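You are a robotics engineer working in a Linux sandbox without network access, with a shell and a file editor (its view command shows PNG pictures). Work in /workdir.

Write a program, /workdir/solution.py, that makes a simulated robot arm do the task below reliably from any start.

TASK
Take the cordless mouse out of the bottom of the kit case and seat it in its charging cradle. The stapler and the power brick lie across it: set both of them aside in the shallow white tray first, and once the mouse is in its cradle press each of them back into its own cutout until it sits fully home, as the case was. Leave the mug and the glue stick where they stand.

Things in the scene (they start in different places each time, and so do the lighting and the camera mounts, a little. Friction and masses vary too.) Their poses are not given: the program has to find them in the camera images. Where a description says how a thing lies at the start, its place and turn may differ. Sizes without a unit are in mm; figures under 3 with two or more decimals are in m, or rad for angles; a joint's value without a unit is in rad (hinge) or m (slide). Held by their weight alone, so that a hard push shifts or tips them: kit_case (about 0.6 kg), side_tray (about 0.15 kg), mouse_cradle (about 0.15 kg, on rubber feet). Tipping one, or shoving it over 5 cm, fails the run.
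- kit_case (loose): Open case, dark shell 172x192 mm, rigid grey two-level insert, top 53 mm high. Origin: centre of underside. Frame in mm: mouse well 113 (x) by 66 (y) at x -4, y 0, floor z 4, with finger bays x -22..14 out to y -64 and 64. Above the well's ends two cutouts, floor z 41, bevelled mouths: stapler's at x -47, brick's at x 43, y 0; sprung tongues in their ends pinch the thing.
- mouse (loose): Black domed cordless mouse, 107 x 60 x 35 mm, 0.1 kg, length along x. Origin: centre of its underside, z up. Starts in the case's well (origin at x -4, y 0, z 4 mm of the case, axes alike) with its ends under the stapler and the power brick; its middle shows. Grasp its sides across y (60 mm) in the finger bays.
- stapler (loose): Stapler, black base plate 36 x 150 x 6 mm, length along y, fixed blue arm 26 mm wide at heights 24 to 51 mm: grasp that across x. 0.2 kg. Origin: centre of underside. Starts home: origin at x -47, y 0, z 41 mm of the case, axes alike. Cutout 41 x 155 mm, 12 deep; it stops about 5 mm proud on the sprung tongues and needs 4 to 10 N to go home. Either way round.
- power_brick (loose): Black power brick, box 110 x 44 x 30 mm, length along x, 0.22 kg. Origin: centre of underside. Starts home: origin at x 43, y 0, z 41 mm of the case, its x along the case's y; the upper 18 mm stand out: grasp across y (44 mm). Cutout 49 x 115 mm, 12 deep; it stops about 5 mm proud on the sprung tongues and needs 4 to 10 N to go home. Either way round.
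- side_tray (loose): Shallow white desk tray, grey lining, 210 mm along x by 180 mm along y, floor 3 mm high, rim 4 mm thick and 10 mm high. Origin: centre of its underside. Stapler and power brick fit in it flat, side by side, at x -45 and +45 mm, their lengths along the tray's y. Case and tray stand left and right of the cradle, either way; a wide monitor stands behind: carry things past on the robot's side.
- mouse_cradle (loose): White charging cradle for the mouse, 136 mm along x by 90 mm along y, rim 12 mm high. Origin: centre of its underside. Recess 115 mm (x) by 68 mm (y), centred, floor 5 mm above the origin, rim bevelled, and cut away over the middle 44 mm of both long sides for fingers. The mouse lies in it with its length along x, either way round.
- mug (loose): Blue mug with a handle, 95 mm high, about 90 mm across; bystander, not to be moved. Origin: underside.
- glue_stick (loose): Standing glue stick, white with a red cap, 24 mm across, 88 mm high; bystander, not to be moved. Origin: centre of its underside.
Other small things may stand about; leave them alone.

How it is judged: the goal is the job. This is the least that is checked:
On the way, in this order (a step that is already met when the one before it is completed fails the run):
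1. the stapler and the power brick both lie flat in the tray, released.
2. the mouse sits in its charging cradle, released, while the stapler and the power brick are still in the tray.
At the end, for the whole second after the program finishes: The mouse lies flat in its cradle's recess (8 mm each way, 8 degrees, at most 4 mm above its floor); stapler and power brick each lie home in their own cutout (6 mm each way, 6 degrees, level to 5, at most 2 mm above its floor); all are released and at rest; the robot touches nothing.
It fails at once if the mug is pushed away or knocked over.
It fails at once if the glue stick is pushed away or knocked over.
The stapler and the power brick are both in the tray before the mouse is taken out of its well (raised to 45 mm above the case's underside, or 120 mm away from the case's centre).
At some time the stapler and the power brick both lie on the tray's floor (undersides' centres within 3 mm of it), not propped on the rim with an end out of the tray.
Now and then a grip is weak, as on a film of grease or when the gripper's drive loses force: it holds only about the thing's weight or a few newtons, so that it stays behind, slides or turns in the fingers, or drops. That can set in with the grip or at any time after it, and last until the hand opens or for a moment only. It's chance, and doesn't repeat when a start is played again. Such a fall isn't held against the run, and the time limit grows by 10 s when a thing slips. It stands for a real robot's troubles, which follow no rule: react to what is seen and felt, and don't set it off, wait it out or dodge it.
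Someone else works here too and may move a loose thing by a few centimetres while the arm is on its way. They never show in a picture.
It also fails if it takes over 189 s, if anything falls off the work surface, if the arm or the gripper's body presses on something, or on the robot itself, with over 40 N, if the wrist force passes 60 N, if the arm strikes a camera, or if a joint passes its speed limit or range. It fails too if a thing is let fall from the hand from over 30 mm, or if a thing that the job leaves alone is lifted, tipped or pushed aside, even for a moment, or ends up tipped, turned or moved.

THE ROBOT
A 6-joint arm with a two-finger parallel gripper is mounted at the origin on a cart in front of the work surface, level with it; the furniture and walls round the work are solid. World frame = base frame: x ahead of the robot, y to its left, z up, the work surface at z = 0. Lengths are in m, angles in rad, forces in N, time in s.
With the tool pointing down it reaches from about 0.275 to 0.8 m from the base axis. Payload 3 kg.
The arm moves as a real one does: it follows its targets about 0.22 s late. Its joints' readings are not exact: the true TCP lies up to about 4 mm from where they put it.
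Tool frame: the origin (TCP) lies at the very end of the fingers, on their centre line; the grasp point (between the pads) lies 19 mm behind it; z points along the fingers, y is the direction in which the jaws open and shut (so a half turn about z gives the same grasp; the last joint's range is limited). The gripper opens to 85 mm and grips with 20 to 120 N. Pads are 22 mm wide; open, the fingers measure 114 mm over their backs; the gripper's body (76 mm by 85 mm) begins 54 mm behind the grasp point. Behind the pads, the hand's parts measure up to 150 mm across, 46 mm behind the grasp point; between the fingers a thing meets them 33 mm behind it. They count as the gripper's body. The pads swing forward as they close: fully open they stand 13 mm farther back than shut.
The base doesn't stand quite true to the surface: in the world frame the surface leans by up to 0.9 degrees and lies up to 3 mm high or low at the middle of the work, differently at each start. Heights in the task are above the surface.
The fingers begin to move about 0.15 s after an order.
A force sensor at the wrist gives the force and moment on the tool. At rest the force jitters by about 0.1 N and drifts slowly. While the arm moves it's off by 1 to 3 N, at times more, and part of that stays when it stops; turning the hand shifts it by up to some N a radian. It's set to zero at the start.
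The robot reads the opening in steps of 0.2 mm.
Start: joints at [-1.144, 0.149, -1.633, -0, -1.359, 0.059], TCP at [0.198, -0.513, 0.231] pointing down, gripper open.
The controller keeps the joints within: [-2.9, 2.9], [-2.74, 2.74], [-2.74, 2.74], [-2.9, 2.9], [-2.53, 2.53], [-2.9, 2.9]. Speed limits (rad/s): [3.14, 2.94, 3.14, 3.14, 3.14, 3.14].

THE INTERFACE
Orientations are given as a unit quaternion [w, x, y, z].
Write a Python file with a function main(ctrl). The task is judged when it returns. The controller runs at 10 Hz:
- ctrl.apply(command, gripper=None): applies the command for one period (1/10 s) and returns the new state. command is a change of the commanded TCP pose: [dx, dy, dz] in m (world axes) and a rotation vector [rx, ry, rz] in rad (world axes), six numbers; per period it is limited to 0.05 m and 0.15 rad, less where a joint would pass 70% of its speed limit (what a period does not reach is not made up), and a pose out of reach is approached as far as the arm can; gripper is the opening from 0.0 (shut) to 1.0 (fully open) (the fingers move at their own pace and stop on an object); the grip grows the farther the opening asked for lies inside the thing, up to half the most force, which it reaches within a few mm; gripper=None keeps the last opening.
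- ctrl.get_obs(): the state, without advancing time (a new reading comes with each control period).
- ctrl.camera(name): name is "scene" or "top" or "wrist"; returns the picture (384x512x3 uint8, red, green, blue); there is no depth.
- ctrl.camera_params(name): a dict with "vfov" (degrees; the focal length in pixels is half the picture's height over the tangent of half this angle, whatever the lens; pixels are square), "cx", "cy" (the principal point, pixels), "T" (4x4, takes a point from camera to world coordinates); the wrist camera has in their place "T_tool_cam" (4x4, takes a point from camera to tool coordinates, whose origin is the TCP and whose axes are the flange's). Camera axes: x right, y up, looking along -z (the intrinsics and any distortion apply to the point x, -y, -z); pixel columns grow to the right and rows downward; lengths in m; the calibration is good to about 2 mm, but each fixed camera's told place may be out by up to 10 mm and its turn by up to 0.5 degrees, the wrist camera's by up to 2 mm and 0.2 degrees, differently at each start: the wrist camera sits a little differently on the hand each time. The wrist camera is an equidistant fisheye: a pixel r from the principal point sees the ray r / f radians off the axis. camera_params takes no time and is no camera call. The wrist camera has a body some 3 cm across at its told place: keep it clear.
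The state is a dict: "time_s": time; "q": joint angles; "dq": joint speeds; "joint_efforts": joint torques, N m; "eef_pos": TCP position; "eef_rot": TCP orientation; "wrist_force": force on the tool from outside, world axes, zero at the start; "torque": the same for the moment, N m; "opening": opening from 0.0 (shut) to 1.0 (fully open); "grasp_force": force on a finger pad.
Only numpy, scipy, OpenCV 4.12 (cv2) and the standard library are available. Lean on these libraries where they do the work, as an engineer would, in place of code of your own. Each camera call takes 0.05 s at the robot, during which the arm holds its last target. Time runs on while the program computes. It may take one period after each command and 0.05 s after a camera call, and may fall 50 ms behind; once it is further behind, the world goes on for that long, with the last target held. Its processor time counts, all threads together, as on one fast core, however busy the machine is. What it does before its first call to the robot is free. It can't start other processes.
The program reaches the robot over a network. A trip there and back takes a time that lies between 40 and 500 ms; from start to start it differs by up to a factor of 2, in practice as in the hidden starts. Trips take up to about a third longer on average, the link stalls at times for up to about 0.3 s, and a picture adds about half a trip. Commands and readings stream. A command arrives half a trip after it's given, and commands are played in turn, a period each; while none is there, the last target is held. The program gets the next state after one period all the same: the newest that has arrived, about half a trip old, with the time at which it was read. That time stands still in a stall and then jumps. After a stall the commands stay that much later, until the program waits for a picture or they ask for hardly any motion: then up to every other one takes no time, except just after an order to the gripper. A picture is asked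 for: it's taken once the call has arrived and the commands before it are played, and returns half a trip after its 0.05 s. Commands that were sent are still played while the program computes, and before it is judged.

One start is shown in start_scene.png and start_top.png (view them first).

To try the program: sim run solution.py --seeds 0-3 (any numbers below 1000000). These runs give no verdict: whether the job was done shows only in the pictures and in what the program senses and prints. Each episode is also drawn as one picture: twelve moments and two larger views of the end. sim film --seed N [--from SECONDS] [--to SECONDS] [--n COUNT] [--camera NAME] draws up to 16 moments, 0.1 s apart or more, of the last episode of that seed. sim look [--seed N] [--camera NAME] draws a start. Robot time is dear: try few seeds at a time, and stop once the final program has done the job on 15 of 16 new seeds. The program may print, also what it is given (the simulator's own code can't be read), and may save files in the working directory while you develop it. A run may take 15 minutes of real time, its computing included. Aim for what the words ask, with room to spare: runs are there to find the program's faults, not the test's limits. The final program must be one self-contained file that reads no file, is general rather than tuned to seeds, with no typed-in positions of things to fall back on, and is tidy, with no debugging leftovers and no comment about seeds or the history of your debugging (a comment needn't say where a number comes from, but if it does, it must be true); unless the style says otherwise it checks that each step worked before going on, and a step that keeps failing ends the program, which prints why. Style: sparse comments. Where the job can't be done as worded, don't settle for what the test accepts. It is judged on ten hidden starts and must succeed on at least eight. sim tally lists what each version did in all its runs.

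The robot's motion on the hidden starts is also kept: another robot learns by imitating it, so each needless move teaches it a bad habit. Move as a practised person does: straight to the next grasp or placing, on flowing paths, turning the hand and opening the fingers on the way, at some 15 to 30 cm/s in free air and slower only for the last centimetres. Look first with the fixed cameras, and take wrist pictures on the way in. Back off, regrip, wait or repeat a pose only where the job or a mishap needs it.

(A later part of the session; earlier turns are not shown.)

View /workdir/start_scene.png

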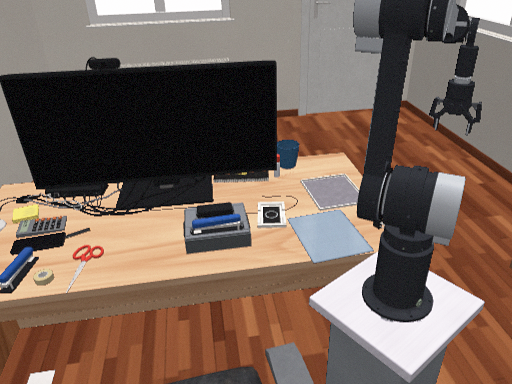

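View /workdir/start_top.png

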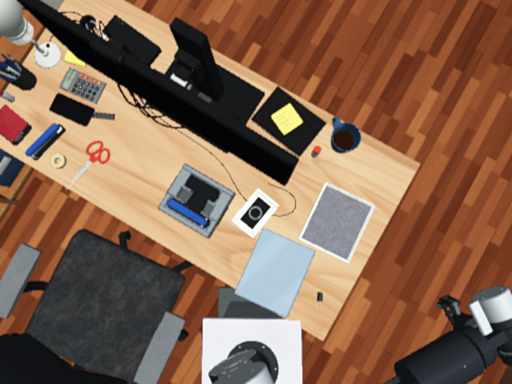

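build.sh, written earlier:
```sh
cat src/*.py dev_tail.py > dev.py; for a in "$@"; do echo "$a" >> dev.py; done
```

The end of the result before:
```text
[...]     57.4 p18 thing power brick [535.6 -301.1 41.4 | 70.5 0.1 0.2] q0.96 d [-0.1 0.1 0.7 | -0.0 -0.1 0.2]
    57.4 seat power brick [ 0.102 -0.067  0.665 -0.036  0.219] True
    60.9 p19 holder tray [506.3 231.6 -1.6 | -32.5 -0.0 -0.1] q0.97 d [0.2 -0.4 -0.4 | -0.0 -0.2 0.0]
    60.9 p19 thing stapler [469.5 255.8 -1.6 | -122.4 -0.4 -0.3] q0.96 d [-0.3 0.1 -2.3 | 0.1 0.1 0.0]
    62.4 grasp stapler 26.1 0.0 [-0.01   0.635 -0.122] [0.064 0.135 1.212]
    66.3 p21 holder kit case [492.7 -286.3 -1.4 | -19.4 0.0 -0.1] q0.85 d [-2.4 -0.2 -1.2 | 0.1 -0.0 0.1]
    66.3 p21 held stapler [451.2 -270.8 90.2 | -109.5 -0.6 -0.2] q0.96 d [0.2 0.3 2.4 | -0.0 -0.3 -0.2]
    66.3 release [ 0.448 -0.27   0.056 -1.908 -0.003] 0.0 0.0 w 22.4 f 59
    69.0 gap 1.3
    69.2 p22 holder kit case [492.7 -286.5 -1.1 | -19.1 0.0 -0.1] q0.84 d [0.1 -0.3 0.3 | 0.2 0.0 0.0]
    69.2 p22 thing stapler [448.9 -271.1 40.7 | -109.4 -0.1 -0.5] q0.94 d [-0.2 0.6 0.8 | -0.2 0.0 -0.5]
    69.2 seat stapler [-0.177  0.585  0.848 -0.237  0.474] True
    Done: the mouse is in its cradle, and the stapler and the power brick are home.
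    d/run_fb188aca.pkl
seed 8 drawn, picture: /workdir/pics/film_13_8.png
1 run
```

```bash
cd /workdir; wc -l src/*.py; cat src/a_head.py src/b_models.py src/c_vision.py
```

```bash
cd /workdir; cat src/d_arm.py; cat build.sh fault.py dev_tail.py
```

```bash
cd /workdir; cat src/e_job.py
```

```text
   97 src/a_head.py
   80 src/b_models.py
  200 src/c_vision.py
  231 src/d_arm.py
  561 src/e_job.py
 1169 total
"""Unpack the mouse from the kit case, seat it in its cradle, and repack the stapler and the power brick."""
import itertools
from dataclasses import dataclass

import cv2
import numpy as np
from scipy.interpolate import CubicHermiteSpline
from scipy.ndimage import uniform_filter1d
from scipy.optimize import minimize
from scipy.spatial import cKDTree
from scipy.spatial.transform import Rotation

cv2.setNumThreads(1)

MM = 0.001
DEG = np.pi / 180
UP = np.array([0.0, 0.0, 1.0])


class Failure(Exception):
    """The job cannot go on."""


class Mishap(Exception):
    """A step went wrong and is worth another try."""


# ---------------------------------------------------------------- geometry

def frame(xyz=(0, 0, 0), yaw=0.0, pitch=0.0):
    cy, sy, cp, sp = np.cos(yaw), np.sin(yaw), np.cos(pitch), np.sin(pitch)
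    T = np.eye(4)
    T[:3, :3] = [[cy * cp, -sy, cy * sp], [sy * cp, cy, sy * sp], [-sp, 0, cp]]
    T[:3, 3] = xyz
    return T


def twist(step):
    T = np.eye(4)
    T[:3, :3] = cv2.Rodrigues(np.asarray(step[3:], float))[0]
    T[:3, 3] = step[:3]
    return T


def moved(T, offset):
    return frame(offset) @ T


def transform(T, points):
    return points @ T[:3, :3].T + T[:3, 3]


def heading(T):
    return np.arctan2(T[1, 0], T[0, 0])


def tilt(T):
    return np.arccos(np.clip(T[2, 2], -1, 1))


def wrap(angle, period=2 * np.pi):
    return (angle + period / 2) % period - period / 2


def box(x, y, z):
    """Corners of a box from its extents in mm."""
    return np.array(list(itertools.product(x, y, z)), float) * MM


def slab(length, width, z, radius=0.0, x=0.0):
    """Outline of a level rounded rectangle, from mm."""
    a = np.linspace(0, np.pi / 2, 5 if radius else 1)
    quarter = np.c_[length / 2 - radius * (1 - np.cos(a)), width / 2 - radius * (1 - np.sin(a))]
    ring = np.vstack([quarter * s for s in ((1, 1), (-1, 1), (-1, -1), (1, -1))])
    return np.c_[ring + (x, 0), np.full(len(ring), z)] * MM


def stack(*slabs):
    return np.vstack([slab(*s) for s in slabs])


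def loft(*stations):
    """A rounded bar through cross-sections (x, width, bottom, top), from mm."""
    a = np.linspace(0, 2 * np.pi, 16, endpoint=False)
    c, s = (np.sign(f) * np.sqrt(np.abs(f)) / 2 for f in (np.cos(a), np.sin(a)))
    return np.vstack([np.c_[np.full(16, x), w * c, (low + high) / 2 + (high - low) * s]
                      for x, w, low, high in stations]) * MM


def dome(length, width, belt, height):
    """A mouse's shell, widest at the belt and lower toward +x, from mm."""
    a = np.linspace(0, 2 * np.pi, 40, endpoint=False)
    x, y = (np.sign(f) * np.abs(f) ** 0.7 for f in (np.cos(a), np.sin(a)))
    rings = [(0.98, 0.0, 0.0)] + [(np.cos(e) ** 0.9, belt, np.sin(e)) for e in np.arange(0, 80, 15) * DEG]
    return np.vstack([np.c_[length / 2 * k * x, width / 2 * k * y * (1 - 0.08 * k * x + 0.127 * (k * x) ** 3),
                            z + (height - belt) * rise * (1 - 0.143 * k * x)] for k, z, rise in rings]) * MM


# ---------------------------------------------------------------- models

WOOD, DARK, BLUE, WHITE = range(4)


@dataclass(eq=False)
class Model:
    """Looks of a thing. The origin is the centre of its underside; portable things have their length along x."""
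    name: str
    parts: list     # (channel, points): convex parts, higher in that channel than their surroundings
    plane: float    # height at which the patches are matched
    patches: list   # (colour class, weight, (x, y, length, width) in mm, border in mm or 0 for the inside)
    size: tuple = ()
    grip_width: float = 0.0
    grip_height: float = 0.0
    leans: tuple = ()  # degrees by which the hand may lean along the thing when gripping it


CASE = Model(
    "kit case", [("cool", stack((172, 192, 0), (172, 192, 45.8), (165, 184.5, 53)))], 0.05,
    [(WOOD, -1, (0, 0, 168, 188), 0), (WOOD, -1, (0, 0, 140, 160), 12), (WOOD, 1, (0, 0, 184, 204), 14)])
PACKED_CASE = Model(
    "kit case", CASE.parts, 0.06,
    CASE.patches + [(BLUE, 1.5, (-47, 0, 26, 130), 0), (DARK, 1, (43, 0, 40, 100), 0)])
TRAY = Model(
    "tray", [("cool", stack((210, 180, 0), (210, 180, 10)))], 0.008,
    [(WOOD, -1, (0, 0, 206, 176), 0), (WOOD, -1, (0, 0, 180, 150), 12), (WOOD, 1, (0, 0, 218, 188), 12),
     (WHITE, 1, (0, 0, 196, 166), 7)])
CRADLE = Model(
    "cradle", [("cool", stack((136, 90, 0), (136, 90, 12))), ("dark", slab(101, 54, 5.5))], 0.008,
    [(WHITE, 1, (0, 0, 108, 62), 12), (DARK, 0.7, (0, 0, 90, 46), 0), (WOOD, 0.7, (0, 0, 144, 98), 12)])
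MONITOR = Model(
    "monitor", [("dark", box((0, 90), (0, 700), (0,)))], 0.0,
    [(DARK, 1, (22, 130, 40, 256), 0), (DARK, -1, (-14, 110, 24, 220), 0), (DARK, -0.5, (25, -18, 50, 24), 0),
     (DARK, 0.5, (22, 16, 40, 28), 0)])
STAPLER = Model(
    "stapler", [("blue", loft((-70.7, 18.8, 31, 41.7), (-60.7, 26.6, 25.5, 42.2), (60, 22.7, 33.4, 46.5),
                              (70.7, 14.7, 35.6, 47.7))),
                ("dark", stack((150, 35.8, 0, 7.8), (150, 35.8, 6, 7.8)))], 0.04,
    [(BLUE, 1, (0, 0, 136, 24), 0), (BLUE, -1, (0, 0, 150, 40), 12)],
    size=(0.150, 0.036, 0.051), grip_width=0.0243, grip_height=0.020, leans=(7, 14, 21, 28))
BRICK = Model(
    "power brick", [("dark", stack((106, 40, 0, 4), (110, 44, 4, 6), (110, 44, 26, 6), (106, 40, 30, 4)))], 0.02,
    [(DARK, 1, (0, 0, 106, 42), 0), (DARK, -1, (0, 0, 122, 56), 12)],
    size=(0.110, 0.044, 0.030), grip_width=0.0442, grip_height=0.0155, leans=(7, 14, 21, 28))
MOUSE = Model(
    "mouse", [("dark", dome(106.1, 59.4, 7.3, 32.8))], 0.015,
    [(DARK, 1, (0, 0, 92, 54), 0), (DARK, -1, (0, 0, 116, 70), 12)],
    size=(0.107, 0.060, 0.035), grip_width=0.0577, grip_height=0.009, leans=(9, 18, 27, 36))

IN_CASE = {STAPLER: frame((-0.047, 0, 0.041), -90 * DEG), BRICK: frame((0.043, 0, 0.041), -90 * DEG),
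           MOUSE: frame((-0.004, 0, 0.004))}
IN_TRAY = {STAPLER: frame((-0.045, 0, 0.003), -90 * DEG), BRICK: frame((0.045, 0, 0.003), -90 * DEG)}
IN_CRADLE = frame((0, 0, 0.005))
CRADLE_PAD = CRADLE.parts[1][1]
BAY_LEAN = 9  # degrees of lean that the finger bays leave room for
MONITOR_BOTTOM = 0.113
BYSTANDER_HEIGHT = 0.095
WORK_MIDDLE = np.array([0.53, 0.0, 0.0])  # middle of the arm's reach
JAW_SPAN = 0.085


def pad_setback(width):
    """How far behind the TCP the fingertips stand at this opening."""
    return np.interp(width, (0, 0.026, 0.044, 0.060, 0.072, 0.085), (0, 0.001, 0.0028, 0.0056, 0.0086, 0.013))


def hand_parts(width):
    """Convex parts of the hand in the tool frame, as the wrist camera sees them."""
    w, tip = width / 2 / MM, -pad_setback(width) / MM
    parts = [np.vstack([box((-12, 12), (-30, 30), (-74,)), box((-38, 38), (-43, 43), (-101,))])]
    for s in (-1, 1):
        parts += [box((-11, 11), (s * (w - 1), s * (w + 8)), (tip - 2, tip - 39)),
                  box((-7, 7), (s * w, s * (w + 15)), (tip - 8, tip - 45)),
                  np.vstack([box((-19, 19), (s * (w + 1), s * (w + 13)), (tip - 48, tip - 56)),
                             box((-14, 14), (s * (w + 33),), (tip - 50,)),
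                             box((-19, 19), (s * 6, s * 62), (-92,))])]
    return parts


# ---------------------------------------------------------------- vision

def ramp(x, low, high):
    return np.clip((x - low) * (2 / (high - low)) - 1, -1, 1)


def sample(image, uv):
    uv = uv.astype(np.float32)
    return cv2.remap(image, uv[..., 0], uv[..., 1], cv2.INTER_LINEAR)


class View:
    """A picture together with the pose of its camera."""

    def __init__(self, image, params, T, fisheye=False):
        self.image, self.T, self.eye, self.fisheye = image, T, T[:3, 3], fisheye
        self.focal = image.shape[0] / 2 / np.tan(params["vfov"] * DEG / 2)
        self.centre = np.array([params["cx"], params["cy"]])
        red, green, blue = cv2.split(image.astype(np.float32))
        coarse = image[::8, ::8].reshape(-1, 3).astype(float)
        wooden = coarse[coarse[:, 0] - coarse[:, 2] > 30, 0]
        self.exposure = np.percentile(wooden, 80) if len(wooden) else 200.0
        self.channels = {"cool": (blue - red) / self.exposure, "blue": (blue - red) / (blue + red + 40),
                         "dark": cv2.max(cv2.max(red, green), blue) / -self.exposure}
        self.free = np.zeros(image.shape[:2], np.uint8)
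        self.free[2:-2, 2:-2] = 1

    def project(self, points):
        c = (points - self.eye) @ self.T[:3, :3]
        xy, depth = c[..., :2] * (1, -1), -c[..., 2:]
        if self.fisheye:
            r = np.linalg.norm(xy, axis=-1, keepdims=True) + 1e-12
            return self.centre + self.focal * xy / r * np.arctan2(r, depth)
        return self.centre + self.focal * xy / depth

    def outline(self, points, step):
        """Evenly spaced points on the silhouette of a convex body, and the directions along it."""
        rays = points - self.eye
        axis = rays.mean(0)
        u = np.cross(axis, self.T[:3, 1] + 0.01)
        flat = rays @ np.c_[u, np.cross(axis, u)] / (rays @ axis)[:, None]
        ring = points[cv2.convexHull((flat / flat.std(0)).astype(np.float32), returnPoints=False)[:, 0]]
        edges = np.roll(ring, -1, 0) - ring
        lengths = np.linalg.norm(edges, axis=1) + 1e-9
        ends = np.cumsum(lengths)
        s = np.arange(step / 2, ends[-1], step)
        i = np.searchsorted(ends, s)
        along = edges[i] / lengths[i, None]
        return ring[i] + along * (s - ends[i] + lengths[i])[:, None], along

    def without(self, bodies, free=None, margin=3):
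        """Mask of the usable pixels that these convex bodies do not cover."""
        free = (self.free if free is None else free).copy()
        for points in bodies:
            polygon = [self.project(self.outline(points, 0.002)[0]).round().astype(np.int32)]
            cv2.fillPoly(free, polygon, 0)
            cv2.polylines(free, polygon, True, 0, 2 * margin)
        return free

    def overhead(self, centre, reach, z, cell, free):
        """The picture laid out on a level plane: colours, validity, and the coordinates of rows and columns."""
        ticks = np.arange(-reach, reach, cell)
        xs, ys = centre[0] + ticks, centre[1] + ticks
        uv = self.project(np.stack(np.broadcast_arrays(xs[None], ys[:, None], z), -1))
        return sample(self.image, uv).astype(np.float32), sample(free, uv), xs, ys

    def classes(self, colours):
        red, green, blue = cv2.split(colours)
        warmth = (red - blue) / (red + blue + 40)
        high = cv2.max(cv2.max(red, green), blue) / self.exposure
        low = cv2.min(cv2.min(red, green), blue) / self.exposure
        dark = ramp(-high, -0.48, -0.33)
        return np.dstack([np.minimum(ramp(warmth, 0.05, 0.11), -dark), np.minimum(dark, ramp(warmth, -0.25, -0.15)),
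                          ramp(-warmth, 0.2, 0.35), ramp(low, 0.72, 0.9)]).astype(np.float32)

    def search(self, model, centre, reach, yaws, cell, free=None, count=1):
        """Best level poses near a point by template matching, as (score up to 1, pose)."""
        template = paint(model, cell)
        half = len(template) // 2
        colours, valid, xs, ys = self.overhead(centre, reach + half * cell, centre[2] + model.plane, cell,
                                               self.free if free is None else free)
        classes = self.classes(colours) * valid[..., None]
        used = sorted({patch[0] for patch in model.patches})
        classes, template = np.ascontiguousarray(classes[..., used]), np.ascontiguousarray(template[..., used])
        scores = []
        for yaw in yaws:
            turn = cv2.getRotationMatrix2D((half, half), -yaw / DEG, 1)
            scores.append(cv2.matchTemplate(classes, cv2.warpAffine(template, turn, template.shape[:2]), cv2.TM_CCORR))
        scores, found, near = np.array(scores), [], int(0.03 / cell)
        for _ in range(count):
            k, row, col = np.unravel_index(scores.argmax(), scores.shape)
            found.append((scores[k, row, col], frame((xs[col + half], ys[row + half], centre[2]), yaws[k])))
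            scores[:, max(row - near, 0):row + near, max(col - near, 0):col + near] = -1
        return found

    def edges(self, model, T, reach, free):
        """Silhouette points in the model's frame, their image normals, the edges found there, and which were."""
        offsets = np.arange(-reach - 1.0, reach + 1.5)
        bias = np.exp(-0.5 * (offsets[1:-1] / reach) ** 2)
        rows, bodies = [], [transform(T, points) for _, points in model.parts]
        for i, (channel, _) in enumerate(model.parts):
            points, along = self.outline(bodies[i], 0.003)
            uv = self.project(points)
            normal = (self.project(points + along * 1e-4) - uv)[:, ::-1] * (1, -1)
            normal /= np.linalg.norm(normal, axis=1, keepdims=True) + 1e-12
            normal *= np.sign(np.sum(normal * (uv - uv.mean(0))))
            mask = self.without(bodies[:i], free, 2) if i and model is STAPLER else free
            lines = uv[:, None] + normal[:, None] * offsets[:, None]
            profile, usable = sample(self.channels[channel], lines), sample(mask, lines[:, 1:-1])
            fall = profile[:, :-2] - profile[:, 2:]
            k = np.clip((fall * bias * usable).argmax(1), 1, fall.shape[1] - 2)
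            a, b, c = (fall[np.arange(len(k)), k + j] for j in (-1, 0, 1))
            shift = offsets[k + 1] + np.clip(0.5 * (a - c) / np.minimum(a - 2 * b + c, -1e-6), -1, 1)
            edge = uv + normal * shift[:, None]
            seen = usable[:, reach] > 0
            hit = (b > (0.025 if model is MOUSE else 0.06)) & (b >= np.maximum(a, c))
            rows.append([x[seen] for x in (transform(np.linalg.inv(T), points), normal, edge, hit)])
        return [np.concatenate(x) for x in zip(*rows)]

    def fit(self, model, prior, sigma, free=None, reaches=(10, 6, 4, 3, 3), start=None):
        """Align the silhouette with the picture. Returns the pose and the share of the outline that agrees.

        sigma: how far the pose may be from the prior, in mm and degrees along the thing's own axes.
        """
        free = self.free if free is None else free
        scale = np.array(sigma) * np.repeat((MM, DEG), 3)
        step = np.zeros(6)
        if start is not None:
            D = np.linalg.inv(prior) @ start
            step = np.r_[D[:3, 3], Rotation.from_matrix(D[:3, :3]).as_rotvec()] / scale
        for reach in reaches:
            points, normal, edge, hit = self.edges(model, prior @ twist(step * scale), reach, free)
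            if hit.sum() < 12:
                return prior, 0.0

            def residual(x):
                return np.sum((self.project(transform(prior @ twist(x * scale), points[hit])) - edge[hit])
                              * normal[hit], 1)

            r = residual(step)
            J = np.column_stack([(residual(step + e * 1e-3) - r) / 1e-3 for e in np.eye(6)])
            delta = np.zeros(6)
            for width in reach * np.array([0.8, 0.5, 0.3, 0.25]):
                w = 0.5 / (1 + ((r + J @ delta) / width) ** 2) ** 2
                delta = -np.linalg.solve(J.T @ (J * w[:, None]) + np.eye(6), J.T @ (w * r) + step)
            step = step + delta
        return prior @ twist(step * scale), np.sum(np.abs(r + J @ delta) < 1.5) / max(len(hit), 24)


def paint(model, cell):
    """Template whose correlation with the colour classes is the weighted mean over the model's patches."""
    radius = max(np.hypot(abs(x) + l / 2 + b, abs(y) + w / 2 + b) for _, _, (x, y, l, w), b in model.patches)
    ticks = np.arange(-int(radius * MM / cell), int(radius * MM / cell) + 1) * cell / MM
    template = np.zeros((len(ticks), len(ticks), 4), np.float32)

    def cover(x, y, length, width):
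        return np.outer(*(np.clip((s / 2 - abs(ticks - c)) * MM / cell + 0.5, 0, 1) for c, s in ((y, width), (x, length))))

    for colour, weight, (x, y, length, width), border in model.patches:
        area = cover(x, y, length, width)
        if border:
            area = cover(x, y, length + 2 * border, width + 2 * border) - area
        template[..., colour] += weight * area / area.sum()
    return template / sum(abs(patch[1]) for patch in model.patches)


def survey(view):
    """Poses of the case, tray, cradle and monitor from the top picture."""
    poses = {}
    for key, model, turn in ((CASE, PACKED_CASE, 360), (TRAY, TRAY, 180), (CRADLE, CRADLE, 180)):
        score, T = view.search(model, WORK_MIDDLE, 0.46, np.arange(0, turn, 15) * DEG, 0.008)[0]
        yaws = heading(T) + np.arange(-12, 13, 3) * DEG
        score, T = view.search(model, T[:3, 3], 0.016, yaws, 0.003)[0]
        if score < 0.3:
            raise Failure(f"the {model.name} is not in the top picture")
        if key is not CASE and T[:3, 0] @ poses[CASE][:3, 0] < 0:
            T = T @ frame(yaw=np.pi)
        poses[key] = view.fit(model, T, (5, 5, 0.01, 0.01, 0.01, 4), reaches=(3, 2))[0]
    facing = heading(sum(poses.values()))
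    _, T = view.search(MONITOR, poses[CRADLE][:3, 3] + UP * MONITOR_BOTTOM, 0.3,
                       facing + np.arange(-20, 21, 4) * DEG, 0.006)[0]
    near = 1 - view.without([transform(T, box((-20, 40), (-20, 220), (0,)))], np.ones_like(view.free), 1)
    poses[MONITOR] = view.fit(MONITOR, T, (6, 6, 0.01, 0.01, 0.01, 3), near, reaches=(4, 3, 2))[0]
    return poses


def find_bystanders(view, poses):
    """Points on the tops of the blue mug and the red-capped glue stick."""
    free = view.without([transform(poses[CASE], box((-90, 90), (-100, 100), (0, 95))),
                         transform(poses[TRAY], TRAY.parts[0][1]), transform(poses[CRADLE], CRADLE.parts[0][1])])
    colours, valid, xs, ys = view.overhead(WORK_MIDDLE, 0.5, BYSTANDER_HEIGHT, 0.005, free)
    red, green, blue = cv2.split(colours)
    dim = (colours.max(2) < 0.6 * view.exposure) * valid
    glaze = cv2.morphologyEx(dim * (blue - red > 18), cv2.MORPH_OPEN, np.ones((2, 2), np.uint8))
    mug = cv2.morphologyEx(dim, cv2.MORPH_OPEN, np.ones((3, 3), np.uint8)) * cv2.dilate(glaze, np.ones((13, 13)))
    cap = (red > 1.8 * green) & (red > 150) & (green - blue < 0.15 * (red - blue)) & (valid > 0)
    rows, cols = np.nonzero(mug | cap)
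    return np.c_[xs[cols], ys[rows]]
```

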